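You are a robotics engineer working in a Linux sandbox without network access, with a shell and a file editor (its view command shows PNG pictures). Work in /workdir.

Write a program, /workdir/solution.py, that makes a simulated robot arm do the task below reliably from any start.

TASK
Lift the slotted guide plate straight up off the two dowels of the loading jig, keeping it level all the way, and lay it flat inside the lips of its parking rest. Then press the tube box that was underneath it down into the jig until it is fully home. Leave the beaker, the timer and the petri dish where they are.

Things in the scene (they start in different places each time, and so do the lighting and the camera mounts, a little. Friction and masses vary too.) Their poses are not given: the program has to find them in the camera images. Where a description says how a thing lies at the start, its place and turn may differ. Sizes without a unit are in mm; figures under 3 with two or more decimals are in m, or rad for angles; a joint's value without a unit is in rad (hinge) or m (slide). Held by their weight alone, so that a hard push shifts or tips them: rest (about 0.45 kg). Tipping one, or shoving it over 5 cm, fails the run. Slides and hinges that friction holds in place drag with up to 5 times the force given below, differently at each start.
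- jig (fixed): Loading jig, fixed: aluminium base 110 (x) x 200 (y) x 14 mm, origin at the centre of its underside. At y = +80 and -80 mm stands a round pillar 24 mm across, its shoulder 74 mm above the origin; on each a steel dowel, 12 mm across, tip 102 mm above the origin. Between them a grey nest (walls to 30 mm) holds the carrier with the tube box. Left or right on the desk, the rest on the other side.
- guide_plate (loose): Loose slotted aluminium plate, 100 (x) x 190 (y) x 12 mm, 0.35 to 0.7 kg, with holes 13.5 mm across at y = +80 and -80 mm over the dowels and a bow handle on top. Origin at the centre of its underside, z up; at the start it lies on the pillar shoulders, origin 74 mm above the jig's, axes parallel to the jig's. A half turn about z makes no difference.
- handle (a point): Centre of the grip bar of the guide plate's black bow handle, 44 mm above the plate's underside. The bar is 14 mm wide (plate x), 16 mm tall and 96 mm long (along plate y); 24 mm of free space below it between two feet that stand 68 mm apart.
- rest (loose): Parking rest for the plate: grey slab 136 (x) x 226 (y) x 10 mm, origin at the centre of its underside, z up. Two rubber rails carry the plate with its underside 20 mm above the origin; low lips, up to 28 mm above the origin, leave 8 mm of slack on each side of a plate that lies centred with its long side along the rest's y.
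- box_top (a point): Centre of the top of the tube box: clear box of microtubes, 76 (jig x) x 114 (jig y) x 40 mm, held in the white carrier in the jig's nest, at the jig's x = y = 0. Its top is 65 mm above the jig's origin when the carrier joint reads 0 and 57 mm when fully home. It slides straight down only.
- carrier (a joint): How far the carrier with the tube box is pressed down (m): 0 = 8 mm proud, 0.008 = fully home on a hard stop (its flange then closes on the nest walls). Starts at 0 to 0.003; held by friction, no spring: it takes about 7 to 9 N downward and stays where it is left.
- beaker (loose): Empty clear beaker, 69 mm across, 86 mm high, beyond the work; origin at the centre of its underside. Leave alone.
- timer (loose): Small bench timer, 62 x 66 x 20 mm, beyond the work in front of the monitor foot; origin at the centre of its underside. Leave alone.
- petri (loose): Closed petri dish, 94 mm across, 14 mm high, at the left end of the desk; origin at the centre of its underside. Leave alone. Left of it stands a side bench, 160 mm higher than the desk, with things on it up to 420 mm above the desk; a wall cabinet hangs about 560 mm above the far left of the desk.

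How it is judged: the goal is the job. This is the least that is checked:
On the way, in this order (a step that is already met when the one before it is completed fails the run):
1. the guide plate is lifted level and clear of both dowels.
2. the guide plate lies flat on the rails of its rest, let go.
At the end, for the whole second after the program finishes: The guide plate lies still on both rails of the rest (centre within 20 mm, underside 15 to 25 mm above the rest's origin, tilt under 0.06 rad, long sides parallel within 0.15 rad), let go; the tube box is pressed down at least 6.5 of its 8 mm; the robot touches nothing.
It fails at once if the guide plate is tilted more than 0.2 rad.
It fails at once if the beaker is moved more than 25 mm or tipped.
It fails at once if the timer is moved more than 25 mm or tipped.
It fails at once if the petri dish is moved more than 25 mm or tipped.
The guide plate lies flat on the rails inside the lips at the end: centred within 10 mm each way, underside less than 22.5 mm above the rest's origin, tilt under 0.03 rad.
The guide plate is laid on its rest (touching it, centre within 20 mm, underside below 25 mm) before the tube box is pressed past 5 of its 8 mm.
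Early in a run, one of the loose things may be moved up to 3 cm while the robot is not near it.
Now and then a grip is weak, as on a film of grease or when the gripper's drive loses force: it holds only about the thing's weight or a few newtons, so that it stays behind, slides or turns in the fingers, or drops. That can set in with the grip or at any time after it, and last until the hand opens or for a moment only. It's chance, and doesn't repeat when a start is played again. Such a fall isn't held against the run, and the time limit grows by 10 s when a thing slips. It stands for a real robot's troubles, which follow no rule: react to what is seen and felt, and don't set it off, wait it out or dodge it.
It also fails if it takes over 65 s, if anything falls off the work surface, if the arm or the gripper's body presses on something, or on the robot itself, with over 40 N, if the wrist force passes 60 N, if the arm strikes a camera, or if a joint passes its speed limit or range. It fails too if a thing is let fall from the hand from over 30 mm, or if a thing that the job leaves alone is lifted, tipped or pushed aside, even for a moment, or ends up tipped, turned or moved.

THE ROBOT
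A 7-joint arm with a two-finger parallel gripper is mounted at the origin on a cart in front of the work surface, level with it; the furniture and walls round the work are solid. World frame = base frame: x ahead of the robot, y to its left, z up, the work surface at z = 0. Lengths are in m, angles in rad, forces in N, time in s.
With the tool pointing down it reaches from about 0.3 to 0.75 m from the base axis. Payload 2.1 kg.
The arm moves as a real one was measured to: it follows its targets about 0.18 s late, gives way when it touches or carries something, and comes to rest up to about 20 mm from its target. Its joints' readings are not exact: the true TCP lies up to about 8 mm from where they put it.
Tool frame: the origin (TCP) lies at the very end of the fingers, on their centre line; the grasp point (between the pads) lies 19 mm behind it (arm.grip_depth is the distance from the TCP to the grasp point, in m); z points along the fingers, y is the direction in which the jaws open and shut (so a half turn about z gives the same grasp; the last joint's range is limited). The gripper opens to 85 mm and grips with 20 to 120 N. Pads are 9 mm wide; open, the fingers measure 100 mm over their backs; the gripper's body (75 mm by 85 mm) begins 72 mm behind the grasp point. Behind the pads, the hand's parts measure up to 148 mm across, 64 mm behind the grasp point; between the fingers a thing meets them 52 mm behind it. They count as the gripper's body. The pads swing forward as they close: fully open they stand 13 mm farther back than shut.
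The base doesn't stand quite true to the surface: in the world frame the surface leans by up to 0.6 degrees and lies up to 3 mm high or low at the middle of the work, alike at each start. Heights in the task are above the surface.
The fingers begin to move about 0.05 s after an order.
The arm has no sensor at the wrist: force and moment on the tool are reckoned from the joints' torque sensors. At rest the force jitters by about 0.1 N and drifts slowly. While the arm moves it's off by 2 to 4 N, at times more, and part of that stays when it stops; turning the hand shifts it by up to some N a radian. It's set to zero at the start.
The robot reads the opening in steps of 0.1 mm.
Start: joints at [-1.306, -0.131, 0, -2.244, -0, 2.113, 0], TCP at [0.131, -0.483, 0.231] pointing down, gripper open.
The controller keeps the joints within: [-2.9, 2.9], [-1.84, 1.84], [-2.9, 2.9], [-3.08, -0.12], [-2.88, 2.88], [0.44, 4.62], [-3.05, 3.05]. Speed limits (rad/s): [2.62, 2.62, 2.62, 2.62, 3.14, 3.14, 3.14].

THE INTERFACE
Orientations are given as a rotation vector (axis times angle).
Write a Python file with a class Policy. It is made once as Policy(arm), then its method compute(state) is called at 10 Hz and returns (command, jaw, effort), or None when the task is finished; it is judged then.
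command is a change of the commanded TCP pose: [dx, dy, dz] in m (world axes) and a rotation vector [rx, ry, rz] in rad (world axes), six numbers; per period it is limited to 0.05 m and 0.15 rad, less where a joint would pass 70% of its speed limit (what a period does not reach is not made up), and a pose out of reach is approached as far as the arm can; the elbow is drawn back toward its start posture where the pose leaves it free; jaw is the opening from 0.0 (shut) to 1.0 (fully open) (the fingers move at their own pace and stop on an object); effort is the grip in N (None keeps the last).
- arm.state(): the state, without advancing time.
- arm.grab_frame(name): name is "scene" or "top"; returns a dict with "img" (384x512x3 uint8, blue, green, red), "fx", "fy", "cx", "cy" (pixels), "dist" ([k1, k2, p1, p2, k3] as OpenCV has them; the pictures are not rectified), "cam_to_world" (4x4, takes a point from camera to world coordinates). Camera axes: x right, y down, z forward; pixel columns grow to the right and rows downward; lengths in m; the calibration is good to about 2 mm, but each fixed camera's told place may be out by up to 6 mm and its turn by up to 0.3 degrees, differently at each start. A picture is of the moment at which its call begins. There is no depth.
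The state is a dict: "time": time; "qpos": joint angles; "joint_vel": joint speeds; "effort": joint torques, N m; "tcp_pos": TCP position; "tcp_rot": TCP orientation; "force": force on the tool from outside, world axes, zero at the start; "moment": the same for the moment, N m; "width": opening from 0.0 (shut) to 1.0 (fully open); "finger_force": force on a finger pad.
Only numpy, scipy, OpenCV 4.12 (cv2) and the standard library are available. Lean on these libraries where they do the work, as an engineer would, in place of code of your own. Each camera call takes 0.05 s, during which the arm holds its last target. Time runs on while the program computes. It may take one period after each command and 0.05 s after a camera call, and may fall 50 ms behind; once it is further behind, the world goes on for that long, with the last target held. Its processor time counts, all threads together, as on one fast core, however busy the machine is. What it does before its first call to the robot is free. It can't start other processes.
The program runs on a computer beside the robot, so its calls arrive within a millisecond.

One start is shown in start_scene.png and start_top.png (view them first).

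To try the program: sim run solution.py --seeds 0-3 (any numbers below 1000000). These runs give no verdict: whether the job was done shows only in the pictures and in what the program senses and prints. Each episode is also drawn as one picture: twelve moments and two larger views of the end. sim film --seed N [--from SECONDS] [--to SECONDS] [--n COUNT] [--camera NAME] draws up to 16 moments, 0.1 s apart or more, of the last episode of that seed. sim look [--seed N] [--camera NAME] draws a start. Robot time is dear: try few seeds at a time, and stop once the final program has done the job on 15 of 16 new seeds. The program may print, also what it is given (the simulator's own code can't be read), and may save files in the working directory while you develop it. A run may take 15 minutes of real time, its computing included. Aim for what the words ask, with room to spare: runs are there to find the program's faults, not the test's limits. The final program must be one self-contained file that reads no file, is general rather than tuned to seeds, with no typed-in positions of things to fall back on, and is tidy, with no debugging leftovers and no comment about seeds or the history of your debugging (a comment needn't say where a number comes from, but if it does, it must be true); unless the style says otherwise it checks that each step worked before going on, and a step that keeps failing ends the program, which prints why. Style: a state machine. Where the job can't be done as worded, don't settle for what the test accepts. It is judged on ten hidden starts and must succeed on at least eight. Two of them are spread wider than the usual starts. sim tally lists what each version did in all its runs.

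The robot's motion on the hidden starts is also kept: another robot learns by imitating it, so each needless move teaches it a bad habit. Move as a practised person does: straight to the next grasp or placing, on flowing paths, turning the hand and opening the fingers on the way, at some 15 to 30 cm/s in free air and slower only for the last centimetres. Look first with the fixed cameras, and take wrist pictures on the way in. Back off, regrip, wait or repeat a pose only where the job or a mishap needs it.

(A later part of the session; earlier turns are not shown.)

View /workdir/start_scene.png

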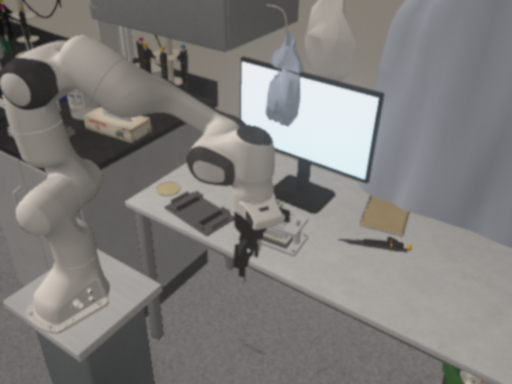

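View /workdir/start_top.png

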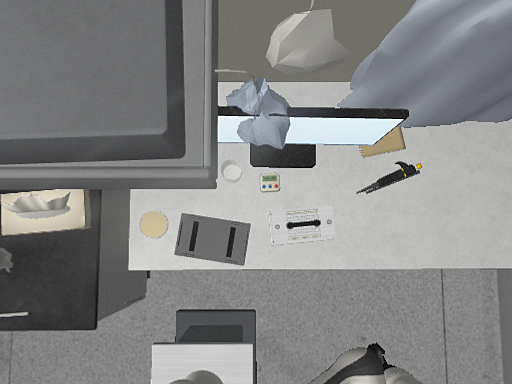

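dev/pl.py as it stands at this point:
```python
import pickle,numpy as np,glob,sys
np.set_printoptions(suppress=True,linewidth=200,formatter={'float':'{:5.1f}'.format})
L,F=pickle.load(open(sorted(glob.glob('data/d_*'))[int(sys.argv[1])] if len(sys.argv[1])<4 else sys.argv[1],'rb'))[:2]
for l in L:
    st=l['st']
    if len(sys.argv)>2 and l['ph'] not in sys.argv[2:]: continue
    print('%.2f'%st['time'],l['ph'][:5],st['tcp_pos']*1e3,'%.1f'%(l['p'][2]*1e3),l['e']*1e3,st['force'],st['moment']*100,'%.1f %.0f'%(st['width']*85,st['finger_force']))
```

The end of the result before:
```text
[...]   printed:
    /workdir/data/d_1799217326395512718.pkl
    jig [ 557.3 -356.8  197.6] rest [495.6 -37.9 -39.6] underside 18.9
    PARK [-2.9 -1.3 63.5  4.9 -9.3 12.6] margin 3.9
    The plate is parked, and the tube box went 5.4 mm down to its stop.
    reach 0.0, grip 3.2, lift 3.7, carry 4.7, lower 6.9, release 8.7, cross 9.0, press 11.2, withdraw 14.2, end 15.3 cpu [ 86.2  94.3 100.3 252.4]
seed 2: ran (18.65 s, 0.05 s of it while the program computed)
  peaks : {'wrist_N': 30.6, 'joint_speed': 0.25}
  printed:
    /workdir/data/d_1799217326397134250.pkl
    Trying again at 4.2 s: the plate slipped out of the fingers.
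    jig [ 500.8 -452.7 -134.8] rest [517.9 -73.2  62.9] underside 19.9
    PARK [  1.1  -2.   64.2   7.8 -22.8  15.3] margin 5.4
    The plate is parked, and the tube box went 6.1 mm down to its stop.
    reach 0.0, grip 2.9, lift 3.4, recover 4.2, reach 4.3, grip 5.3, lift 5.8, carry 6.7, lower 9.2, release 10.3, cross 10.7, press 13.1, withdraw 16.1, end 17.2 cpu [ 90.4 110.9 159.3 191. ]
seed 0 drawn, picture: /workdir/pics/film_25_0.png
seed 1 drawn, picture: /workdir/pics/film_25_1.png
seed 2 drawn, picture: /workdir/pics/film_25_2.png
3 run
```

```bash
cd /workdir; cat >> dev/pl.py <<'E'
    for f in l.get('fits',[]): print('      FIT',f[0],f[1],f[2],f[3]*1e3,'%.2f'%f[4],'cpu %.3f'%l['cpu'])
E
python3 dev/pl.py data/d_1799217326397134250.pkl | tail -n +24; python3 dev/pl.py data/d_1799217326395552532.pkl grip lift carry lower release cross press| head -100;  python3 dev/pl.py data/d_1799217326395512718.pkl | grep FIT
```

View /workdir/pics/film_25_0.png

```text
1.85 reach [432.8 -456.6 223.4] 181.1 [  1.2  -0.0  -2.4   6.4   0.7  -2.7] [ -0.4  -1.0   0.4] [  0.4 -12.6   9.1] 59.5 0
1.95 reach [455.7 -454.4 213.2] 157.2 [  0.3  -0.4  -3.1   5.1  -0.6  -2.4] [ -0.0  -0.4  -0.2] [  0.1 -18.8   4.9] 59.5 0
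2.05 reach [474.4 -452.5 197.4] 135.8 [ -0.8  -0.9  -2.9   1.3  -2.5  -1.6] [  0.2  -2.0   0.7] [  8.0 -16.6  17.8] 59.5 0
2.15 reach [487.6 -451.7 175.7] 119.1 [ -1.5  -0.7  -0.4  -0.8  -2.2   0.2] [  0.2  -1.2   1.0] [  3.8 -11.5   9.5] 59.5 0
2.25 reach [494.8 -451.6 151.1] 108.6 [ -1.1  -0.2   3.8  -2.3  -2.5   2.0] [ -1.1  -0.5  -0.0] [  2.7 -11.6   7.6] 59.5 0
2.35 reach [498.5 -452.9 128.7] 103.8 [ -1.3   1.4   6.9  -3.9  -2.9   3.4] [  0.1  -1.2  -0.9] [  2.6  -7.3  11.3] 59.5 0
2.45 reach [500.0 -454.7 111.4] 103.2 [ -1.7   3.3   8.4  -5.4  -2.7   3.8] [ -0.2  -0.7  -1.7] [ -3.0 -11.1   5.5] 59.5 0
2.55 reach [500.7 -456.0 101.0] 107.8 [ -2.4   4.6   7.9  -6.1  -1.4   5.1] [ -0.9  -0.8  -1.7] [ -3.7 -12.1   6.8] 59.5 0
2.65 reach [501.1 -456.2  97.2] 110.0 [ -2.8   4.9   5.7  -5.7   0.6   5.3] [  0.3  -1.9  -0.5] [  2.4  -2.0  13.0] 59.5 0
2.75 reach [501.7 -456.0  97.5] 109.8 [ -3.4   4.6   3.1  -4.3   1.9   4.4] [  0.7  -1.1   0.6] [  1.5   6.1   6.0] 59.5 0
2.85 grip [501.7 -455.2  99.7] 109.0 [ -3.4   3.8   0.6  -1.9   2.2   2.9] [ -0.8  -1.3  -0.8] [  0.8 -12.1  12.3] 59.5 0
2.95 grip [500.9 -454.2 102.3] 108.8 [ -2.6   2.8  -2.0   1.3   1.2   1.3] [ -0.4  -1.2  -1.3] [ -0.8 -14.6   8.5] 53.5 0
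      FIT rest 2 (0.02, 0.02, 0, 0, 0, 0.2) [ 15.4   9.3   0.0   0.0   0.0   0.0] 0.94 cpu 0.159
      FIT rest 2 (0.02, 0.02, 0, 0, 0, 0.2) [  1.7   0.7   0.0   0.0   0.0   0.5] 0.95 cpu 0.159
      FIT rest 2 (0.02, 0.02, 0, 0, 0, 0.2) [  0.5  -0.4   0.0   0.0   0.0  -0.5] 0.95 cpu 0.159
3.15 grip [498.6 -452.3 103.9] 108.8 [ -0.3   1.0  -3.6   4.5  -2.7  -0.4] [  0.5  -1.4  -0.1] [  6.2  -1.9  11.7] 23.8 0
      FIT rest 1 (0.002, 0.002, 0, 0, 0, 0.005) [  0.1  -0.1   0.0   0.0   0.0   0.4] 0.97 cpu 0.034
      FIT rest 1 (0.02, 0.02, 0, 0, 0, 0.2) [  0.2   1.6   0.0   0.0   0.0   2.9] 0.95 cpu 0.034
3.25 grip [497.9 -452.4 104.1] 108.8 [  0.1   1.1  -3.8   5.0  -3.3   0.5] [  0.4  -1.7  -2.9] [ 10.0  -1.1  19.5] 10.4 82
3.35 lift [497.7 -452.4 104.0] 110.0 [  0.1   1.0  -3.7   4.1  -3.0   0.5] [  0.2  -1.4   1.3] [ 18.5   9.3  17.4] 10.4 81
3.45 lift [497.5 -452.4 104.0] 113.9 [  0.3   1.0  -3.7   4.1  -3.2  -0.7] [  0.5  -1.7  -2.7] [  2.2  10.2  18.2] 10.9 68
3.55 lift [497.3 -452.3 103.8] 120.5 [  0.5   1.0  -3.5   3.4  -3.1  -0.1] [  0.1  -2.1   0.2] [ 13.5  17.3  20.8] 13.4 14
3.65 lift [497.3 -452.3 103.9] 129.1 [  0.5   1.0  -3.0   2.5  -2.2   0.5] [  0.2  -2.0  -0.6] [ 11.2  15.2  19.7] 13.4 13
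3.75 lift [497.4 -452.6 105.1] 136.2 [  0.5   1.2  -2.3   2.7  -0.9   0.9] [ -1.4  -1.3  -0.8] [ 10.2  17.1  17.3] 13.4 13
3.85 lift [497.4 -453.0 109.1] 144.2 [  0.5   1.7  -2.4   3.4  -0.3   1.2] [ -1.1  -0.5  -0.8] [  8.7  32.2  11.1] 13.4 12
3.95 lift [497.4 -453.6 116.2] 151.6 [  0.5   2.3  -3.5   3.6  -1.2   1.6] [ -1.8  -1.1  -1.2] [  7.3  27.4  15.0] 13.4 9
4.05 lift [497.4 -453.9 125.0] 157.7 [  0.4   2.6  -4.8   3.6  -1.3   2.1] [ -0.5  -1.9  -1.1] [  8.6  31.3  14.9] 12.6 12
4.15 recov [498.9 -454.0 134.6] 143.6 [ -1.0   2.7  -6.0   4.8   2.8   2.7] [ -1.0  -2.1  -0.9] [  2.9 -13.8  17.0] 0.1 0
4.25 recov [500.6 -453.4 143.6] 140.4 [ -2.7   2.1  -7.0   6.0   6.9   2.3] [  0.6  -1.1   0.4] [  0.7  -5.0   6.7] 5.9 0
4.35 reach [501.0 -452.1 147.0] 136.2 [ -3.1   0.8  -5.6   4.9   7.7   1.4] [  1.0  -0.9   0.9] [  3.8   1.0   6.7] 20.8 0
      FIT plate 1 (0.003, 0.005, 0.015, 0.15, 0, 0.01) [  1.9   0.1  -1.1  -5.0   0.0  -9.3] 0.94 cpu 0.090
4.50 reach [498.4 -449.8 142.3] 130.5 [ -0.5  -1.6  -0.8  -1.4   0.8   0.0] [ -0.8   0.3  -0.1] [ -1.8  -6.4   1.4] 43.2 0
4.60 reach [496.2 -448.6 138.4] 122.7 [  1.7  -2.7   2.6  -5.6  -4.5  -0.2] [  0.0  -1.1   0.3] [  4.7   2.0   8.8] 58.0 0
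4.70 reach [496.0 -449.1 134.6] 112.1 [  2.0  -2.2   4.6  -5.1  -4.1  -0.1] [  0.3  -2.0   0.4] [  5.7   0.6  14.9] 59.5 0
4.80 reach [497.0 -450.3 129.3] 102.9 [  1.1  -1.1   3.9  -2.3  -0.9   0.1] [  0.1  -1.1   0.2] [  0.4  -4.1   7.3] 59.5 0
4.90 reach [498.0 -451.0 121.4] 97.9 [  0.2  -0.3   1.8  -0.2   1.4   0.1] [ -0.4  -1.5   0.1] [  2.8  -5.1  11.9] 59.5 0
5.00 reach [498.5 -451.1 111.3] 97.5 [ -0.3  -0.3   1.0   0.0   1.6  -0.4] [ -0.4  -0.0  -1.2] [ -3.6 -13.4   2.4] 59.5 0
5.10 reach [498.5 -450.9 101.5] 100.0 [ -0.2  -0.5   2.8  -1.2   0.0  -0.7] [ -0.3  -1.7  -1.2] [  3.2  -9.6  14.0] 59.5 0
5.20 reach [498.4 -450.8  95.2] 103.6 [ -0.1  -0.6   5.7  -2.6  -2.0  -0.5] [ -1.0  -1.2  -0.3] [  3.9  -3.2  12.6] 59.5 0
5.30 grip [497.9 -450.8  93.5] 106.8 [  0.4  -0.6   6.8  -3.3  -3.5  -0.0] [ -1.1  -0.9  -0.0] [  4.6  -2.1  10.7] 59.5 0
5.40 grip [498.0 -451.1  94.2] 104.8 [  0.3  -0.3   6.1  -2.6  -2.8   0.3] [ -1.1  -1.1   0.5] [  2.7  -2.6  10.2] 53.5 0
      FIT rest 2 (0.02, 0.02, 0, 0, 0, 0.2) [  0.0  -0.0   0.0   0.0   0.0   0.0] 0.96 cpu 0.039
5.60 grip [498.9 -452.2  98.3] 104.8 [ -0.6   0.8   2.0   1.6   1.5   0.5] [ -0.6  -1.0  -0.3] [  2.1  -8.1   8.5] 23.8 0
      FIT rest 1 (0.002, 0.002, 0, 0, 0, 0.005) [ -0.0  -0.0   0.0   0.0   0.0   0.1] 0.97 cpu 0.014
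      FIT rest 1 (0.02, 0.02, 0, 0, 0, 0.2) [ -0.0   0.1   0.0   0.0   0.0   0.8] 0.96 cpu 0.014
5.70 grip [498.1 -452.2  99.5] 104.9 [  0.1   0.8   0.8   1.6   0.2   0.4] [ -0.2  -1.1  -2.8] [ 10.3 -14.8  16.5] 10.8 80
5.80 lift [497.9 -452.2  99.4] 109.2 [  0.1   0.9   0.9   0.9   0.4   0.1] [ -0.8  -1.4   1.7] [ 10.9  15.1  14.1] 10.8 80
5.90 lift [497.9 -452.2  99.4] 114.6 [  0.1   0.9   0.9   1.3   0.1   0.0] [ -0.9  -1.4   1.0] [  2.6   9.4  14.2] 10.8 80
6.00 lift [497.9 -452.2  99.5] 121.3 [  0.1   0.9   0.9   1.6   0.0  -0.0] [ -0.2  -1.9  -1.3] [-13.4  -3.0  12.6] 10.8 79
6.10 lift [497.9 -452.1  99.6] 130.5 [  0.1   0.8   1.3   1.4   0.0   0.0] [ -0.1  -1.4  -3.6] [-10.7  -6.6  10.2] 10.8 79
6.20 lift [497.6 -451.4 100.2] 138.8 [  0.4   0.1   2.7  -0.3  -1.2   0.3] [  0.5  -2.4  -5.7] [-32.7  -4.9  13.4] 10.8 79
6.30 lift [497.7 -451.7 103.2] 148.2 [  0.3   0.3   3.5  -0.6  -2.0   0.2] [  0.8  -3.0  -6.4] [  3.4  -4.9  19.8] 10.8 79
6.40 lift [497.9 -452.0 109.6] 157.1 [  0.1   0.6   3.0  -1.8  -3.6   0.4] [ -0.8  -1.1  -5.4] [ -3.0   7.6   9.8] 10.8 79
6.50 lift [498.0 -452.3 118.7] 164.5 [ -0.1   1.0   1.5  -2.0  -4.2   0.4] [ -1.7  -2.0  -6.0] [  0.7  -0.9  18.5] 10.8 79
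6.60 lift [498.4 -452.4 129.0] 169.3 [ -0.4   1.0  -0.5  -1.5  -2.7   0.9] [ -1.3  -1.2  -5.3] [  1.8 -10.4  10.0] 10.8 79
6.70 carry [499.1 -452.0 139.2] 171.6 [ -1.1   0.7  -2.5  -0.3   0.1   1.1] [  0.3  -1.9  -5.5] [  3.4 -10.7  12.8] 10.8 79
      FIT plate 1 (0.002, 0.002, 0, 0, 0, 0.015) [ -0.2  -0.6  -0.0  -0.0  -0.0 -12.4] 0.92 cpu 0.050
6.85 carry [499.2 -451.1 150.3] 169.7 [ -1.2  -0.3  -4.1   1.2   2.6   0.7] [ -0.0  -1.0  -4.3] [  3.9  -5.7   6.3] 10.8 79
6.95 carry [498.9 -450.6 153.6] 168.0 [ -1.0  -0.6  -4.6   1.5   2.9   0.5] [ -0.8  -0.5  -4.8] [  2.0  -5.3   6.0] 10.8 79
7.05 carry [498.9 -450.1 154.5] 167.6 [ -0.9  -0.1  -3.5   1.6   2.7   0.8] [ -0.8  -1.9  -4.4] [ -2.2  -5.9  11.2] 10.8 79
7.15 carry [498.6 -447.4 153.5] 167.9 [ -0.4   0.8  -1.4   0.4   0.6   0.6] [ -0.5  -1.3  -4.5] [ -5.1   2.3   6.0] 10.8 79
7.25 carry [499.6 -441.4 151.7] 168.6 [ -1.0   2.6   0.6   0.7   0.2  -1.8] [ -1.8  -2.5  -4.9] [-10.9  -3.0  13.1] 10.8 79
7.35 carry [501.7 -430.3 150.1] 169.6 [ -2.5   4.1   2.2   0.7  -0.4  -2.8] [ -0.6  -1.2  -5.6] [-20.2  -6.3   1.5] 10.8 79
7.45 carry [504.2 -413.3 149.7] 170.2 [ -4.3   5.0   2.6   0.4  -2.0  -2.0] [ -0.9  -2.2  -6.6] [-14.6 -16.5   9.1] 10.8 79
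7.55 carry [506.8 -390.9 150.5] 170.4 [ -5.9   4.8   1.8   0.1  -3.3  -0.5] [ -1.6  -2.4  -4.7] [ -5.6 -11.2  14.8] 10.8 79
7.65 carry [509.0 -363.9 152.1] 169.9 [ -7.0   3.1   0.2  -1.0  -3.0   0.4] [ -0.1  -2.0  -6.2] [ -2.0 -19.4  13.4] 10.8 79
7.75 carry [510.2 -334.3 153.9] 169.0 [ -6.9   0.3  -1.6  -2.1  -2.0   0.2] [  0.3  -1.2  -5.6] [  5.7 -14.1  10.6] 10.8 79
7.85 carry [510.0 -304.5 155.1] 168.1 [ -5.5  -2.6  -2.8  -2.4  -1.2  -0.6] [ -0.7  -0.2  -5.2] [  7.0 -15.2   6.6] 10.8 79
7.95 carry [508.7 -275.8 155.4] 167.4 [ -3.0  -4.3  -3.1  -2.0  -0.9  -1.2] [ -0.8  -1.3  -4.8] [ 13.6 -10.2  15.1] 10.8 79
8.05 carry [507.1 -248.6 154.7] 167.1 [ -0.2  -4.5  -2.4  -1.0  -1.0  -1.4] [ -0.0   0.1  -4.3] [  7.3   1.3   2.0] 10.8 79
8.15 carry [506.1 -222.6 153.7] 167.2 [  2.0  -3.5  -1.4   0.4  -1.2  -1.2] [ -0.3  -1.8  -5.3] [ 10.8  -5.8  15.8] 10.8 79
8.25 carry [506.2 -197.0 152.7] 167.0 [  3.2  -2.2  -0.4   2.0  -1.1  -1.2] [ -0.4  -0.5  -4.8] [  5.9   0.2   5.2] 10.8 79
8.35 carry [507.3 -171.1 152.1] 163.7 [  3.3  -1.2   0.2   3.8  -0.2  -1.5] [ -0.6  -0.8  -4.7] [  4.7  -3.2   7.3] 10.8 79
8.45 carry [509.3 -144.4 151.9] 149.9 [  2.5  -1.9   0.2   1.0   2.5  -0.5] [  0.4  -0.7  -5.2] [ 12.4  -5.4   8.1] 10.8 79
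8.55 carry [511.0 -119.2 151.2] 135.8 [  1.8  -3.7  -0.6  -2.0   5.2  -0.4] [ -0.7  -0.5  -5.2] [ 26.1 -14.3  12.2] 10.8 79
8.65 carry [512.4 -98.6 147.4] 118.6 [  1.3  -4.8  -2.0  -1.9   6.7  -0.8] [  0.9  -0.1  -4.0] [ 24.9  -5.6  10.1] 10.8 79
8.75 carry [512.3 -83.9 139.5] 101.4 [  2.1  -5.0  -4.2  -1.5   8.4  -0.0] [  0.7  -0.2  -5.0] [ 31.5 -10.6  12.3] 10.8 79
8.85 carry [511.0 -76.4 127.1] 87.6 [  3.8  -3.1  -6.0   2.2   9.1   0.5] [ -0.4   0.8  -3.3] [ 20.5   3.3   3.0] 10.8 79
8.95 carry [509.8 -73.9 110.9] 79.7 [  5.2  -0.8  -5.6   3.8   8.2   0.9] [ -0.7   0.4  -5.4] [ 11.0  -7.6   2.2] 10.8 79
      FIT plate 2 (0.005, 0.005, 0.0015, 0, 0, 0.015) [  0.1  -2.1   0.3   0.0   0.0  -5.8] 0.96 cpu 0.061
9.15 lower [509.0 -74.2  79.5] 80.6 [  6.1   1.6   2.4  -2.2  -0.1   1.5] [  0.2  -1.7  -6.7] [  8.8  -9.4  12.5] 10.8 79
      FIT rest 1 (0.02, 0.02, 0, 0, 0, 0.2) [  2.0   1.5   0.0   0.0   0.0  -4.8] 0.96 cpu 0.024
9.25 lower [508.7 -74.9  71.1] 81.0 [  6.4   2.3   7.3  -4.4  -3.0   1.8] [  0.5  -1.0  -6.7] [  1.0  -9.7   5.6] 10.8 79
9.35 lower [509.0 -74.5  67.2] 82.3 [  6.1   2.1   8.0  -4.2  -3.5   1.1] [  0.0  -0.8  -5.1] [ -3.3  -0.6   4.3] 10.8 79
9.45 lower [510.0 -72.7  67.1] 80.9 [  5.0   1.0   5.3  -3.6  -2.8  -1.1] [ -1.1  -1.8  -4.5] [  7.7   4.4  14.5] 10.8 79
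9.55 lower [512.9 -70.7  68.8] 76.7 [  2.1  -0.4   0.5  -2.5   1.7  -4.1] [ -1.0  -1.0  -4.7] [  9.4  -7.8  10.4] 10.8 79
9.65 lower [515.5 -69.4  70.4] 70.6 [ -0.6  -1.2  -3.9  -1.5   5.5  -6.3] [  0.5  -0.5  -3.8] [  9.0  -1.6   5.9] 10.8 79
9.75 lower [516.4 -69.2  70.0] 64.3 [ -1.5  -1.3  -6.4  -1.2   5.2  -6.9] [ -0.0  -0.4  -3.8] [  7.3  -6.0   5.0] 10.8 79
9.85 lower [515.3 -69.6  66.9] 59.8 [ -0.4  -0.9  -6.0  -2.0  -0.4  -5.7] [ -0.0  -0.9  -5.3] [  5.4 -15.1   7.0] 10.8 79
9.95 lower [513.2 -70.2  61.6] 56.4 [  1.7  -0.4  -3.5  -3.9  -9.7  -3.9] [ -0.2  -0.3  -5.0] [  3.6  -2.0   2.7] 10.8 79
10.05 lower [513.0 -70.6  55.7] 54.7 [  1.8   0.0  -0.4  -5.3 -11.0  -2.4] [ -0.1  -0.6  -5.1] [  2.4  -1.9   3.4] 10.8 79
10.15 lower [515.4 -70.8  50.4] 54.5 [ -0.5   0.3   2.1  -5.7  -3.8  -1.7] [ -0.7  -1.5  -5.9] [  5.6 -17.8  11.1] 10.8 79
10.25 lower [517.4 -70.8  46.4] 55.1 [ -2.5   0.2   3.3  -5.6   2.4  -1.8] [ -0.4  -1.7  -6.0] [  6.9 -15.9  13.0] 10.8 79
10.35 relea [517.8 -70.7  45.0] 47.0 [ -2.9   0.1   0.0  -4.7   3.3  -2.5] [ -2.0  -0.3  -1.2] [ 12.9  39.9   6.0] 10.8 79
10.45 relea [517.8 -70.7  45.0] 47.2 [ -2.9   0.1  -0.0  -3.4   3.1  -3.2] [ -2.0  -0.9  -0.5] [  7.9  38.2   6.3] 10.8 79
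10.55 relea [517.2 -70.7  44.5] 47.4 [ -2.3   0.1   0.4  -2.4   2.0  -3.6] [ -0.3  -1.4  -0.2] [  6.2  -7.6  11.8] 16.8 0
10.65 cross [516.7 -70.8  44.2] 49.8 [ -1.8   0.2   0.8  -1.5   1.0  -3.9] [  0.2  -1.1  -0.2] [  4.4  -4.0   7.8] 31.6 0
10.75 cross [516.7 -71.0  44.1] 54.1 [ -1.8   0.4   0.8  -0.6   0.8  -4.1] [  0.6  -1.1  -0.5] [  4.8  -5.1   7.8] 42.4 0
10.85 cross [516.4 -71.1  44.0] 63.1 [ -1.6   0.5   1.2   0.3   0.2  -4.3] [  0.1  -1.6  -0.3] [  6.3  -5.5  12.6] 42.5 0
10.95 cross [516.3 -71.2  44.1] 77.8 [ -1.4   0.6   2.7   1.3  -0.1  -4.7] [  0.5  -1.7  -1.1] [  7.2  -8.9  12.9] 42.5 0
11.05 cross [515.7 -71.4  46.6] 96.6 [ -0.8   0.9   5.4   2.7  -1.9  -4.9] [  0.4  -0.6  -1.2] [  3.1  -7.6   5.4] 42.5 0
11.15 cross [514.6 -71.6  53.9] 116.2 [  0.3   1.0   8.2   3.6  -4.7  -2.6] [  0.1   0.1  -1.9] [ -0.4 -10.5  -1.1] 42.5 0
11.25 cross [513.6 -71.7  67.4] 131.8 [  1.3   1.1   9.1   4.4  -6.7   1.8] [ -1.1  -0.7  -1.1] [  3.5  -6.3   6.9] 42.5 0
11.35 cross [514.4 -71.9  86.5] 140.8 [  0.5   1.2   6.4   5.5  -7.0   6.7] [ -0.4  -0.1  -1.3] [  1.4 -13.0   2.3] 42.5 0
11.45 cross [516.5 -72.7 107.6] 142.6 [ -1.7   1.0   0.8   6.4  -3.8  10.5] [ -0.3  -0.8   0.0] [  7.8 -12.3   8.0] 42.5 0
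11.55 cross [517.4 -75.7 125.3] 135.1 [ -2.7   0.4  -5.2   5.7   1.5  10.4] [ -0.5  -0.0   0.9] [  9.1 -12.3   6.7] 36.6 0
11.65 cross [516.3 -82.6 135.9] 131.6 [ -1.9  -0.5  -8.9   4.5   5.9   7.7] [  0.2  -1.1   0.9] [ 12.3  -5.3  12.3] 21.7 0
11.75 cross [514.4 -93.8 138.0] 130.2 [ -0.6  -2.0  -8.4   3.1   6.8   4.2] [  1.1   0.1   1.2] [  9.8   1.6   5.0] 6.8 0
11.85 cross [510.9 -110.1 135.1] 130.2 [  2.1  -3.5  -5.1   1.5   1.9   1.7] [  0.1   0.2  -0.2] [  9.3  -4.6   4.5] 0.0 0
11.95 cross [507.9 -132.2 131.4] 131.0 [  4.1  -3.6  -1.4   0.2  -2.9   1.0] [  0.4   0.4   0.1] [  5.2   1.7   0.9] 0.0 0
12.05 cross [506.8 -158.8 129.0] 131.8 [  4.1  -2.3   1.0  -0.3  -3.0   1.7] [ -0.2  -0.4  -1.2] [  3.0 -10.8   5.3] 0.0 0
12.15 cross [506.7 -187.7 128.3] 132.3 [  3.1  -0.2   1.7  -0.1  -0.2   3.0] [  0.1   0.0  -0.1] [ -3.1  -3.5  -0.2] 0.0 0
12.25 cross [506.3 -216.3 128.8] 132.3 [  2.3   1.5   1.2   0.0   1.5   4.0] [ -0.0  -1.1  -0.4] [ -1.1  -6.2   6.2] 0.0 0
12.35 cross [505.4 -243.6 129.9] 132.0 [  2.0   1.8   0.1   0.0   1.9   4.1] [  0.2  -0.5  -0.2] [ -3.4  -2.7   0.6] 0.0 0
12.45 cross [504.4 -269.6 130.9] 131.5 [  1.9   0.8  -0.9  -0.1   1.8   3.4] [ -0.5  -0.1   0.4] [ -3.3  -0.6  -1.3] 0.0 0
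12.55 cross [503.3 -295.1 131.5] 131.0 [  1.8  -0.7  -1.5  -0.2   1.5   2.5] [ -0.3  -0.8  -0.2] [  0.9  -3.5   4.9] 0.0 0
12.65 cross [502.2 -320.9 131.5] 130.1 [  1.7  -1.9  -1.5  -0.4   1.2   1.7] [ -0.1  -0.9  -0.0] [  2.0  -2.0   7.1] 0.0 0
12.75 cross [501.1 -347.2 131.2] 125.9 [  1.7  -2.5  -1.2  -0.6   0.7   1.4] [ -0.6  -0.2  -0.8] [ -2.0  -9.7   1.5] 0.0 0
12.85 cross [499.9 -373.6 130.5] 115.5 [  1.7  -2.2  -0.7  -0.8   0.2   1.5] [  0.0  -1.5   0.8] [  1.0   3.6   9.1] 0.0 0
12.95 cross [498.9 -398.6 128.6] 103.2 [  1.7  -0.9  -0.5  -0.6   0.6   1.9] [  0.7  -0.4   0.4] [ -6.0   4.0  -2.0] 0.0 0
13.05 press [499.6 -420.9 123.7] 89.1 [  0.1   1.7  -1.4   3.0   6.7   2.0] [  0.6  -1.3   1.1] [ -7.3   2.2   5.2] 0.0 0
      FIT plate 2 (0.02, 0.02, 0.02, 0.2, 0.2, 0.2) [ -1.7  -1.7   0.3   4.6 -19.5  12.1] 0.96 cpu 0.111
13.25 press [498.8 -445.6 103.5] 80.8 [ -0.1   2.8  -1.1  -1.8   1.3   1.8] [ -0.4  -1.3   0.6] [ -6.5   7.3   4.1] 0.0 0
13.35 press [499.8 -449.0  94.4] 76.8 [ -1.3   2.9   1.4  -3.7  -2.8   0.2] [  0.1  -1.8  -0.4] [  2.4  -4.3  11.1] 0.0 0
13.45 press [501.5 -450.9  85.4] 76.9 [ -3.1   1.8   3.1  -2.1  -4.0  -1.6] [ -0.8  -0.8   0.0] [  0.3  -7.3   5.4] 0.0 0
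< truncated lines 126-152 >
....1   9.9] [  1.7  15.8   1.0] 0.0 5
16.25 withd [497.5 -450.8  56.9] 65.7 [  0.8  -0.6  -0.3  -1.3   5.5  -1.4] [ -0.8  -0.5   2.7] [ -2.6  16.8   3.5] 0.0 1
16.35 withd [497.6 -450.8  56.9] 75.3 [  0.7  -0.6  -0.1  -1.3   5.5  -2.1] [ -0.7  -0.5   2.3] [ -2.9  15.6   3.2] 0.0 1
16.45 withd [497.5 -450.4  57.3] 89.5 [  0.7  -1.0   1.3  -2.0   3.5  -2.9] [  0.0   0.1  -0.4] [ -2.7   1.1  -0.0] 0.0 0
16.55 withd [498.5 -449.8  60.0] 105.5 [ -0.2  -1.6   4.4  -5.4  -0.1  -3.4] [  0.5  -0.6  -0.1] [  3.7   4.6   6.4] 0.0 0
16.65 withd [500.6 -450.6  67.4] 119.2 [ -2.3  -0.8   7.6  -6.7  -2.0  -3.5] [  0.8  -1.3  -1.3] [  4.6  -6.2  10.0] 0.0 0
16.75 withd [502.2 -452.0  80.0] 127.1 [ -3.9   0.6   8.4  -6.1  -2.0  -3.1] [ -0.1  -1.9  -1.0] [  4.9  -9.7  14.4] 0.0 0
16.85 withd [502.8 -453.1  95.9] 128.2 [ -4.5   1.7   5.4  -4.2  -0.3  -2.4] [  0.5  -1.1  -0.6] [ -0.0  -8.9   6.5] 0.0 0
16.95 withd [502.2 -453.4 111.2] 125.0 [ -3.9   2.1  -0.4  -1.8   2.2  -1.4] [  0.3  -1.4  -0.0] [  6.2  -3.5  11.8] 0.0 0
17.05 withd [501.2 -453.7 121.8] 121.2 [ -2.9   2.3  -6.4   0.8   4.2  -0.4] [ -0.5  -1.1   0.9] [  3.7  -3.5   9.1] 0.0 0
17.15 withd [500.2 -453.7 125.3] 117.6 [ -1.9   2.3  -8.8   2.8   5.4   0.5] [ -0.8  -0.7   0.1] [ -0.4 -13.5   6.3] 0.0 0
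17.25 end [497.5 -451.6 122.5] 117.6 [  0.8   0.2  -6.0  -0.9   0.1   1.0] [  0.4  -2.0  -0.3] [  5.7  -3.7  14.8] 0.0 0
3.76 grip [549.0 -25.1  96.6] 108.9 [ -3.5  -1.0   3.7  -9.6  -4.4  -2.4] [  3.2  -1.1  -1.2] [-20.2 -57.0   1.2] 59.5 0
3.86 grip [549.1 -25.4 100.2] 107.7 [ -3.5  -0.7   0.1  -2.2   0.8  -4.8] [  2.8  -2.1  -0.2] [-37.7 -51.6  -2.5] 53.5 0
      FIT rest 2 (0.02, 0.02, 0, 0, 0, 0.2) [  0.9 -16.4   0.0   0.0   0.0  -0.6] 0.87 cpu 0.201
      FIT rest 2 (0.02, 0.02, 0, 0, 0, 0.2) [ -0.4   1.5   0.0   0.0   0.0  -0.5] 0.92 cpu 0.201
      FIT rest 2 (0.02, 0.02, 0, 0, 0, 0.2) [ -2.4   1.4   0.0   0.0   0.0  -0.4] 0.92 cpu 0.201
4.17 grip [547.2 -26.5 104.0] 107.7 [ -1.6   0.3  -3.7   6.1   5.0  -2.3] [  3.8   0.3  -3.3] [  8.9 -75.2   4.3] 10.3 81
      FIT rest 1 (0.002, 0.002, 0, 0, 0, 0.005) [  0.1   0.2   0.0   0.0   0.0   0.6] 0.98 cpu 0.046
      FIT rest 1 (0.02, 0.02, 0, 0, 0, 0.2) [ -2.0  -1.6   0.0   0.0   0.0  -4.3] 0.94 cpu 0.046
4.28 grip [547.0 -26.5 103.9] 107.7 [  0.0   0.0  -3.6   5.5   4.7  -0.2] [  3.7  -0.3   1.0] [ -3.1 -68.6   9.4] 10.3 81
4.38 lift [547.0 -26.5 103.9] 108.9 [  0.0   0.0  -3.6   5.2   4.6   0.8] [  3.5  -0.5   0.7] [ -7.6 -61.1   9.0] 10.3 81
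4.47 lift [547.0 -26.5 103.9] 113.1 [  0.0   0.0  -3.6   5.2   4.6   1.0] [  3.3  -0.3   0.6] [ -6.7 -58.2   8.9] 10.3 81
4.58 lift [547.0 -26.5 103.9] 119.4 [  0.0   0.0  -3.5   5.0   4.5   0.9] [  3.6  -0.4  -0.3] [ -5.7 -67.6   8.7] 10.3 81
4.67 lift [547.0 -26.5 104.0] 127.3 [ -0.0   0.0  -3.0   3.7   4.5   0.9] [  3.5  -0.2  -2.4] [ -5.9 -67.6   7.5] 10.3 81
4.78 lift [547.1 -26.6 104.2] 134.9 [ -0.1   0.1  -1.3   1.9   2.9   1.0] [  3.7  -1.0  -5.4] [-17.4 -75.2   7.5] 10.3 81
4.88 lift [547.3 -27.1 105.6] 144.3 [ -0.3   0.6   1.1   0.3  -1.2   1.3] [  3.0  -1.3  -6.5] [-20.2 -56.0   2.6] 10.3 80
4.97 lift [547.7 -27.2 109.0] 154.2 [ -0.7   0.7   3.7  -1.9  -6.8   1.6] [  2.2  -1.3  -7.3] [-18.2 -29.8   3.7] 10.3 80
5.08 lift [548.0 -27.1 115.0] 163.2 [ -1.0   0.6   5.2  -2.9 -10.5   1.1] [  2.6  -2.3  -5.8] [-41.1 -40.8   3.8] 10.3 80
5.17 lift [548.2 -27.1 123.8] 169.6 [ -1.2   0.6   4.8  -2.2 -10.9   0.5] [  1.6  -1.8  -5.3] [-35.5 -26.1   4.2] 10.3 80
5.28 lift [548.8 -27.1 134.2] 172.8 [ -1.8   0.7   2.4  -0.6  -6.7   1.1] [  3.1  -1.4  -5.9] [-23.8 -56.6   0.0] 10.3 80
5.38 carry [549.7 -27.0 144.7] 172.9 [ -2.7   0.5  -1.2   0.9   0.4   1.8] [  3.5  -0.9  -4.4] [-20.0 -64.6   3.5] 10.3 80
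      FIT plate 1 (0.002, 0.002, 0, 0, 0, 0.015) [ -0.7  -0.2  -0.0   0.0   0.0 -22.3] 0.94 cpu 0.027
5.53 carry [549.3 -26.4 155.1] 170.0 [ -2.3  -0.0  -5.1   2.3   6.1   1.6] [  3.6  -2.1  -4.8] [-35.5 -64.3  -0.8] 10.3 80
5.62 carry [548.8 -26.3 157.5] 166.8 [ -1.8  -0.4  -6.2   2.2   6.5   1.0] [  2.9  -0.9  -5.4] [-19.6 -49.0   1.3] 10.3 80
5.72 carry [548.4 -26.9 157.4] 165.3 [ -1.6  -0.7  -5.2   1.0   5.6  -0.2] [  4.2  -1.4  -4.9] [-27.0 -74.5   1.1] 10.3 80
5.83 carry [546.5 -29.9 155.7] 165.2 [ -0.4  -1.3  -3.4   0.1   1.9  -1.2] [  3.3  -0.1  -5.5] [ -3.9 -58.6   1.9] 10.3 80
5.92 carry [543.8 -37.0 153.0] 165.9 [  0.8  -1.8  -0.7  -0.8  -1.5  -1.5] [  3.4  -0.3  -5.9] [-10.6 -58.9  -0.6] 10.3 80
6.03 carry [541.8 -49.3 150.6] 167.0 [  0.4  -2.0   1.7  -1.8  -1.0  -1.3] [  2.5   0.6  -5.7] [  5.7 -46.1   2.4] 10.3 80
6.12 carry [539.2 -66.8 149.4] 167.9 [ -0.5  -2.0   2.9  -2.6  -0.8  -0.7] [  3.5  -0.5  -6.0] [-12.9 -60.7  -0.4] 10.3 80
6.22 carry [535.8 -89.5 149.7] 168.4 [ -1.3  -1.1   2.6  -3.0  -0.0   0.6] [  2.4  -0.9  -6.1] [-18.8 -41.6  -3.6] 10.3 80
6.33 carry [531.0 -116.1 150.8] 168.6 [ -1.4   0.6   1.5  -2.7   2.1   2.4] [  3.1  -0.1  -5.5] [ -2.4 -53.5   4.0] 10.3 80
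6.42 carry [524.4 -144.3 151.7] 166.3 [  0.1   2.5   0.6  -1.9   3.9   4.1] [  2.5  -0.4  -4.4] [ -8.7 -47.9   2.9] 10.3 80
6.53 carry [516.5 -171.7 152.1] 166.2 [  2.8   3.4   0.2  -0.7   4.6   5.1] [  2.5  -1.8  -6.3] [-30.2 -42.1  -0.9] 10.3 80
6.62 carry [509.4 -197.3 153.5] 165.5 [  4.7   2.5  -1.2   0.6   3.4   5.0] [  1.4  -0.8  -5.0] [-16.3 -29.2   0.7] 10.3 80
6.72 carry [504.4 -221.5 155.0] 164.5 [  4.6   0.2  -2.7  -0.1  -0.2   3.9] [  2.2  -0.3  -5.5] [ -5.3 -33.7   2.7] 10.3 80
6.83 carry [501.0 -245.9 155.6] 163.7 [  2.8  -1.9  -3.3  -0.8  -0.8   2.5] [  2.7   0.2  -5.0] [  0.7 -44.5   3.6] 10.3 80
6.92 carry [497.6 -271.3 155.0] 161.6 [  1.0  -2.9  -2.7  -1.3  -0.2   1.4] [  1.9   0.4  -5.4] [  2.2 -32.7   2.6] 10.3 80
7.03 carry [493.3 -297.7 153.6] 154.6 [  0.3  -2.7  -1.3  -1.6   0.0   1.1] [  1.6  -1.2  -6.1] [-22.5 -23.4  -3.3] 10.3 80
7.12 carry [488.3 -323.8 151.7] 143.7 [  0.5  -1.1  -0.1  -1.4   0.1   1.8] [  0.7  -0.1  -3.8] [  1.0 -16.0   3.5] 10.3 80
7.22 carry [483.9 -347.4 148.5] 128.6 [  0.7   1.2   0.0  -0.9   3.2   2.6] [  1.3  -1.8  -4.8] [-29.9 -24.7  -2.0] 10.3 80
7.33 carry [479.8 -365.7 142.4] 110.1 [  1.6   2.6  -1.5  -2.2   3.3   2.6] [  0.3  -1.6  -4.8] [-26.6  -0.6  -0.9] 10.3 80
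7.42 carry [477.4 -378.1 131.9] 95.7 [  1.7   3.3  -3.3  -1.8   2.9   1.7] [  0.6  -1.0  -5.2] [-16.9  -7.0   2.5] 10.3 80
7.53 carry [476.7 -384.2 116.7] 86.9 [  1.0   2.5  -3.1  -0.6   3.1  -0.2] [  1.1  -0.8  -4.3] [-14.0 -22.0   1.1] 10.3 80
7.62 carry [477.7 -385.9  99.4] 84.3 [ -0.6   1.1  -0.6  -0.7   1.6  -2.3] [  1.0   0.1  -6.2] [  0.7 -15.8   3.3] 10.3 80
      FIT plate 2 (0.005, 0.005, 0.0015, 0, 0, 0.015) [  2.0   1.2   0.4  -0.0   0.0  -3.6] 0.98 cpu 0.056
7.83 lower [479.3 -384.7  73.3] 90.4 [ -2.4  -1.0   7.9  -3.3  -4.7  -5.4] [  0.5  -0.4  -6.3] [-10.1 -11.0  -2.6] 10.3 80
      FIT rest 1 (0.02, 0.02, 0, 0, 0, 0.2) [  1.9   1.1   0.0   0.0   0.0  -5.3] 0.96 cpu 0.031
7.92 lower [479.3 -384.5  69.6] 92.9 [ -2.4  -1.2   9.9  -3.8  -5.9  -5.7] [  1.3  -0.1  -6.6] [ -4.8 -22.4  -0.2] 10.3 80
8.03 lower [479.7 -384.8  70.4] 90.9 [ -3.0  -1.1   7.8  -2.7  -4.6  -5.3] [  1.1   0.4  -5.3] [  4.6 -18.1   2.0] 10.3 80
8.12 lower [480.2 -385.8  72.9] 87.5 [ -4.0  -0.5   3.8  -0.4  -1.2  -4.0] [  1.0   0.7  -5.1] [  8.8 -19.2   3.0] 10.3 80
8.22 lower [479.8 -387.1  75.4] 82.9 [ -4.3   0.3  -1.6   1.6   1.7  -2.9] [  0.3  -0.1  -4.2] [ -3.3  -5.6  -0.3] 10.3 80
8.32 lower [478.3 -387.8  75.6] 78.0 [ -3.1   0.7  -4.7   2.0   2.4  -0.7] [  0.3  -1.0  -3.5] [-16.5  -9.7  -3.2] 10.3 80
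8.43 lower [476.3 -387.7  73.3] 73.1 [ -1.2   0.6  -5.2   1.9   2.0   1.4] [  0.7  -0.4  -4.8] [ -7.1 -10.9  -0.3] 10.3 80
8.53 lower [474.1 -386.6  70.1] 67.9 [  1.0  -0.5  -4.8   1.6   1.2   2.2] [  0.9  -0.4  -5.4] [ -8.9 -15.7  -1.3] 10.3 80
8.62 lower [472.4 -385.4  66.8] 65.3 [  2.7  -1.7  -4.3   1.2   0.3   2.4] [  0.1  -0.6  -5.6] [-11.1   0.4  -3.3] 10.3 80
8.72 lower [472.0 -385.3  63.2] 64.6 [  3.1  -1.8  -3.5   1.2  -0.5   2.4] [  0.8  -0.0  -4.6] [ -3.1 -13.1   0.5] 10.3 80
8.82 lower [472.0 -385.5  58.9] 65.6 [  3.1  -1.6  -1.0   1.5  -1.2   2.3] [  0.5   0.6  -5.4] [  7.8 -10.3   2.7] 10.3 80
8.93 lower [472.5 -385.8  55.1] 64.4 [  2.6  -1.3   2.7   0.6  -3.2   2.0] [  0.7   0.1  -5.0] [  0.6 -14.0   0.0] 10.3 80
9.03 lower [474.4 -387.0  53.4] 64.2 [  0.7  -0.0   4.4   1.0  -3.2   1.3] [ -0.4  -1.0  -5.7] [-18.0   9.3  -5.0] 10.3 80
9.12 lower [476.7 -388.3  53.1] 63.3 [ -1.6   1.3   3.8   2.3  -1.5   0.6] [  0.4  -0.2  -5.1] [ -7.3  -7.1  -1.6] 10.3 80
9.22 lower [477.7 -388.7  52.9] 64.0 [ -2.6   1.6   1.1   2.4  -0.6   0.2] [  0.6  -0.5  -4.5] [ -7.8 -14.6  -0.9] 10.3 80
9.32 lower [477.7 -388.5  52.8] 63.4 [ -2.6   1.5  -1.5   1.7  -0.2   0.3] [  0.7   0.1  -4.4] [ -2.2 -16.1   0.7] 10.3 80
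9.43 lower [477.6 -388.6  52.8] 59.4 [ -2.5   1.6  -3.3   1.1   0.2   0.9] [  0.4  -0.2  -4.7] [ -5.4  -9.0  -0.9] 10.3 80
9.53 lower [476.8 -388.4  52.2] 56.0 [ -1.7   1.4  -2.8  -0.3  -0.5   1.7] [  1.5  -0.5  -5.0] [-11.8 -23.4  -1.3] 10.3 80
9.62 lower [476.0 -387.6  50.7] 52.5 [ -0.9   0.6  -2.2  -1.0  -0.2   1.9] [  1.2   0.7  -2.2] [  7.5 -22.4   1.4] 10.3 81
9.72 relea [476.3 -387.5  50.4] 51.9 [ -1.2   0.5   0.0   1.0   2.5   1.4] [ -0.9  -0.4   2.3] [-11.0  55.2  -3.1] 10.3 81
9.82 relea [476.2 -387.5  50.4] 51.9 [ -1.1   0.4   0.0   1.6   3.5   1.5] [ -0.1  -0.5   3.0] [ -9.7  33.7  -3.4] 10.3 81
9.93 relea [475.9 -387.4  50.1] 52.0 [ -0.8   0.3   0.4   1.4   3.3   1.4] [  0.8  -1.4   1.1] [-26.5 -17.2  -5.5] 16.2 0
10.03 cross [474.8 -386.5  49.0] 54.2 [  0.3  -0.5   1.4  -0.6   1.6   1.8] [ -0.3  -0.6  -0.8] [-12.3   6.9  -3.4] 31.1 0
10.12 cross [474.1 -386.0  48.3] 59.4 [  1.0  -1.1   2.1  -2.1   0.6   2.0] [  1.1   0.9   0.1] [ 11.7 -21.8   4.0] 42.4 0
10.22 cross [474.0 -385.9  48.2] 68.9 [  1.1  -1.1   2.4  -2.2   0.5   1.6] [  1.2   0.2   0.0] [  1.3 -23.3   1.6] 42.5 0
10.32 cross [474.0 -385.8  48.5] 84.0 [  1.1  -1.3   3.7  -1.9  -0.2   0.2] [  1.2   0.2   0.2] [ -0.6 -26.3   1.9] 42.5 0
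10.43 cross [473.9 -385.3  51.3] 102.4 [  1.2  -1.8   6.3  -3.2  -2.4  -1.5] [  1.0   0.6  -1.2] [  9.0 -16.2   2.4] 42.5 0
10.53 cross [475.0 -385.8  59.7] 120.4 [  0.1  -1.3   8.2  -5.0  -4.3  -3.0] [ -0.3  -0.4  -1.7] [ -9.0   5.7  -2.5] 42.5 0
10.62 cross [476.9 -387.2  74.3] 133.5 [ -1.8   0.1   7.8  -5.7  -4.2  -3.9] [  0.9  -0.3  -0.8] [ -5.1 -15.7  -1.1] 42.5 0
10.72 cross [478.3 -388.4  93.3] 139.6 [ -3.2   1.4   4.8  -5.0  -2.1  -4.6] [  0.9   0.0  -0.4] [  3.8 -14.1   2.1] 42.5 0
10.82 cross [478.2 -387.9 112.5] 139.2 [ -2.9   1.9  -0.1  -2.2   0.9  -4.8] [  0.3  -0.6   0.3] [ -8.1  -7.4  -1.4] 36.6 0
10.93 cross [478.3 -384.9 128.3] 135.9 [ -2.3   2.6  -5.6   1.5   3.3  -3.5] [ -0.2  -0.9  -0.6] [ -9.4  11.0  -1.5] 21.7 0
11.03 cross [479.7 -378.5 136.8] 133.1 [ -2.2   3.8  -8.7   6.2   9.0  -1.2] [  0.6  -1.1   0.6] [-16.6  -9.6  -2.4] 6.8 0
11.12 cross [480.4 -366.0 137.3] 132.1 [ -0.5   3.7  -7.4   3.6   5.9   0.9] [  0.3  -1.0   0.4] [-11.8  -7.5  -0.8] 0.0 0
11.22 cross [483.2 -347.9 132.9] 133.1 [  0.1   3.1  -2.9   0.0   0.9   1.7] [  0.5  -1.1  -0.2] [-14.0  -9.1  -1.3] 0.0 0
11.32 cross [488.4 -324.8 127.6] 135.2 [ -0.8   1.8   2.4  -2.6  -3.4   1.1] [ -0.5  -1.4  -2.1] [-21.1  12.2  -4.6] 0.0 0
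11.43 cross [495.2 -297.9 124.4] 137.4 [ -2.7  -0.1   5.6  -3.8  -5.7  -0.5] [  1.3  -0.7  -1.7] [-11.1 -17.5  -1.7] 0.0 0
11.53 cross [501.7 -269.4 124.4] 138.6 [ -4.1  -2.3   5.6  -3.7  -5.7  -2.2] [  0.8   0.8  -0.3] [ 12.6 -15.5   3.5] 0.0 0
11.62 cross [507.0 -241.3 126.9] 138.4 [ -4.2  -4.0   3.1  -2.8  -4.1  -3.2] [  0.5   0.2  -0.8] [ -0.3  -7.1  -1.0] 0.0 0
11.72 cross [510.7 -214.4 130.3] 137.4 [ -2.8  -4.3  -0.3  -1.4  -1.9  -3.2] [  1.0   0.1  -0.5] [ -1.6 -16.6  -1.2] 0.0 0
11.82 cross [513.6 -188.8 132.8] 136.1 [ -0.5  -3.5  -2.8   0.0   0.1  -2.4] [  1.0  -0.2  -0.3] [ -4.8 -15.4  -1.1] 0.0 0
11.93 cross [516.6 -163.6 133.7] 135.1 [  1.7  -2.2  -3.7   1.2   1.2  -1.3] [  0.6   0.0   0.1] [  0.0 -15.6  -0.1] 0.0 0
12.03 cross [520.2 -138.0 132.9] 131.9 [  3.2  -1.3  -2.9   1.9   1.4  -0.5] [  0.6  -0.7  -0.8] [-11.3 -10.9  -2.7] 0.0 0
12.12 cross [524.7 -112.1 131.5] 121.0 [  3.9  -1.0  -1.5   2.2   1.0  -0.4] [  1.3  -0.4  -1.5] [ -6.6 -15.5  -2.5] 0.0 0
12.22 cross [528.9 -86.9 130.5] 109.7 [  4.5  -1.5  -1.2   3.1   1.4  -0.8] [  1.0   0.8  -0.4] [  7.6 -19.1   1.1] 0.0 0
12.32 press [532.9 -64.8 128.8] 93.7 [  4.7  -2.1  -3.0   4.9   3.5  -1.5] [ -0.1   1.6   0.5] [ 19.6  -0.3   3.1] 0.0 0
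      FIT plate 2 (0.02, 0.02, 0.02, 0.2, 0.2, 0.2) [  2.7   0.9  -2.0   7.2  -5.6  16.8] 0.97 cpu 0.104
12.53 press [538.3 -37.4 114.3] 81.1 [  4.7  -1.8  -6.0   4.7   3.7  -3.1] [  0.5   1.0  -0.7] [  7.7  -7.9  -1.7] 0.0 0
12.62 press [539.8 -34.1 105.3] 74.3 [  4.0  -0.7  -4.3   3.7   3.2  -1.6] [  0.1   0.1  -0.8] [  2.4   1.2   0.2] 0.0 0
12.72 press [541.7 -32.0  94.0] 72.0 [  3.0   1.5  -1.6   2.7   3.8   0.7] [  0.8   0.1  -0.1] [ -0.6 -16.3   0.2] 0.0 0
12.82 press [542.6 -29.5  81.9] 70.3 [  2.7   2.4   1.1   0.3   1.9   1.7] [  1.5  -0.7  -0.4] [-14.3 -29.3  -2.7] 0.0 0
12.93 press [542.4 -27.1  72.3] 67.6 [  3.1   0.8   5.5  -3.5  -2.0  -0.7] [  1.2  -0.5  -1.3] [-10.5 -24.9  -2.3] 0.0 0
13.03 press [542.2 -25.6  67.3] 64.7 [  3.4  -0.6   7.5  -5.8  -6.6  -2.4] [  0.6  -0.3  -0.7] [ -6.2 -14.8  -1.1] 0.0 0
13.12 press [543.7 -25.1  65.9] 62.2 [  1.9  -1.0   6.1  -6.3  -7.4  -3.1] [  0.6   0.1   0.0] [  0.1 -15.1   0.5] 0.0 0
13.22 press [546.2 -25.3  65.4] 60.2 [ -0.6  -0.8   3.8  -5.8  -3.7  -3.0] [  0.8  -0.7  -0.4] [-10.5 -15.9  -2.8] 0.0 0
      FIT rest 1 (0.02, 0.02, 0, 0, 0, 0.2) [ -1.6   0.3   0.0   0.0   0.0  -4.0] 0.98 cpu 0.252
      FIT jig 1 (0.02, 0.02, 0, 0, 0, 0.2) [ -2.1   5.4   0.0   0.0   0.0 -20.0] 0.59 cpu 0.252
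      FIT jig 1 (0.02, 0.02, 0, 0, 0, 0.2) [ -0.7  -1.3   0.0   0.0   0.0  -1.2] 0.95 cpu 0.252
      FIT jig 1 (0.02, 0.02, 0, 0, 0, 0.2) [ -0.2  -0.2   0.0   0.0   0.0  -0.0] 0.53 cpu 0.252
      FIT jig 1 (0.02, 0.02, 0, 0, 0, 0.2) [  6.3  -8.6   0.0   0.0   0.0   5.5] 0.97 cpu 0.252
      FIT jig 1 (0.02, 0.02, 0, 0, 0, 0.2) [ -1.6  -1.3   0.0   0.0   0.0   0.3] 0.97 cpu 0.252
      FIT rest 2 (0.02, 0.02, 0, 0, 0, 0.2) [ 22.0  -8.7   0.0   0.0   0.0  -4.7] 0.87 cpu 0.100
      FIT rest 2 (0.02, 0.02, 0, 0, 0, 0.2) [  1.0  -0.2   0.0   0.0   0.0  -0.1] 0.94 cpu 0.100
      FIT rest 2 (0.02, 0.02, 0, 0, 0, 0.2) [  2.5   0.5   0.0   0.0   0.0  -0.2] 0.94 cpu 0.100
      FIT rest 1 (0.002, 0.002, 0, 0, 0, 0.005) [  0.2  -0.0   0.0   0.0   0.0   0.2] 0.97 cpu 0.036
      FIT rest 1 (0.02, 0.02, 0, 0, 0, 0.2) [ -1.9   1.0   0.0   0.0   0.0  -0.8] 0.95 cpu 0.036
      FIT plate 1 (0.002, 0.002, 0, 0, 0, 0.015) [ -0.6  -1.1  -0.0   0.0   0.0 -18.5] 0.96 cpu 0.026
      FIT plate 2 (0.005, 0.005, 0.0015, 0, 0, 0.015) [ -3.9  -3.4  -0.5  -0.0   0.0  -3.0] 0.96 cpu 0.094
      FIT rest 1 (0.02, 0.02, 0, 0, 0, 0.2) [  2.1   2.3   0.0   0.0   0.0  -4.7] 0.96 cpu 0.034
      FIT plate 2 (0.02, 0.02, 0.02, 0.2, 0.2, 0.2) [ -1.5  -1.7   0.9   4.7 -10.9  13.1] 0.94 cpu 0.086
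```

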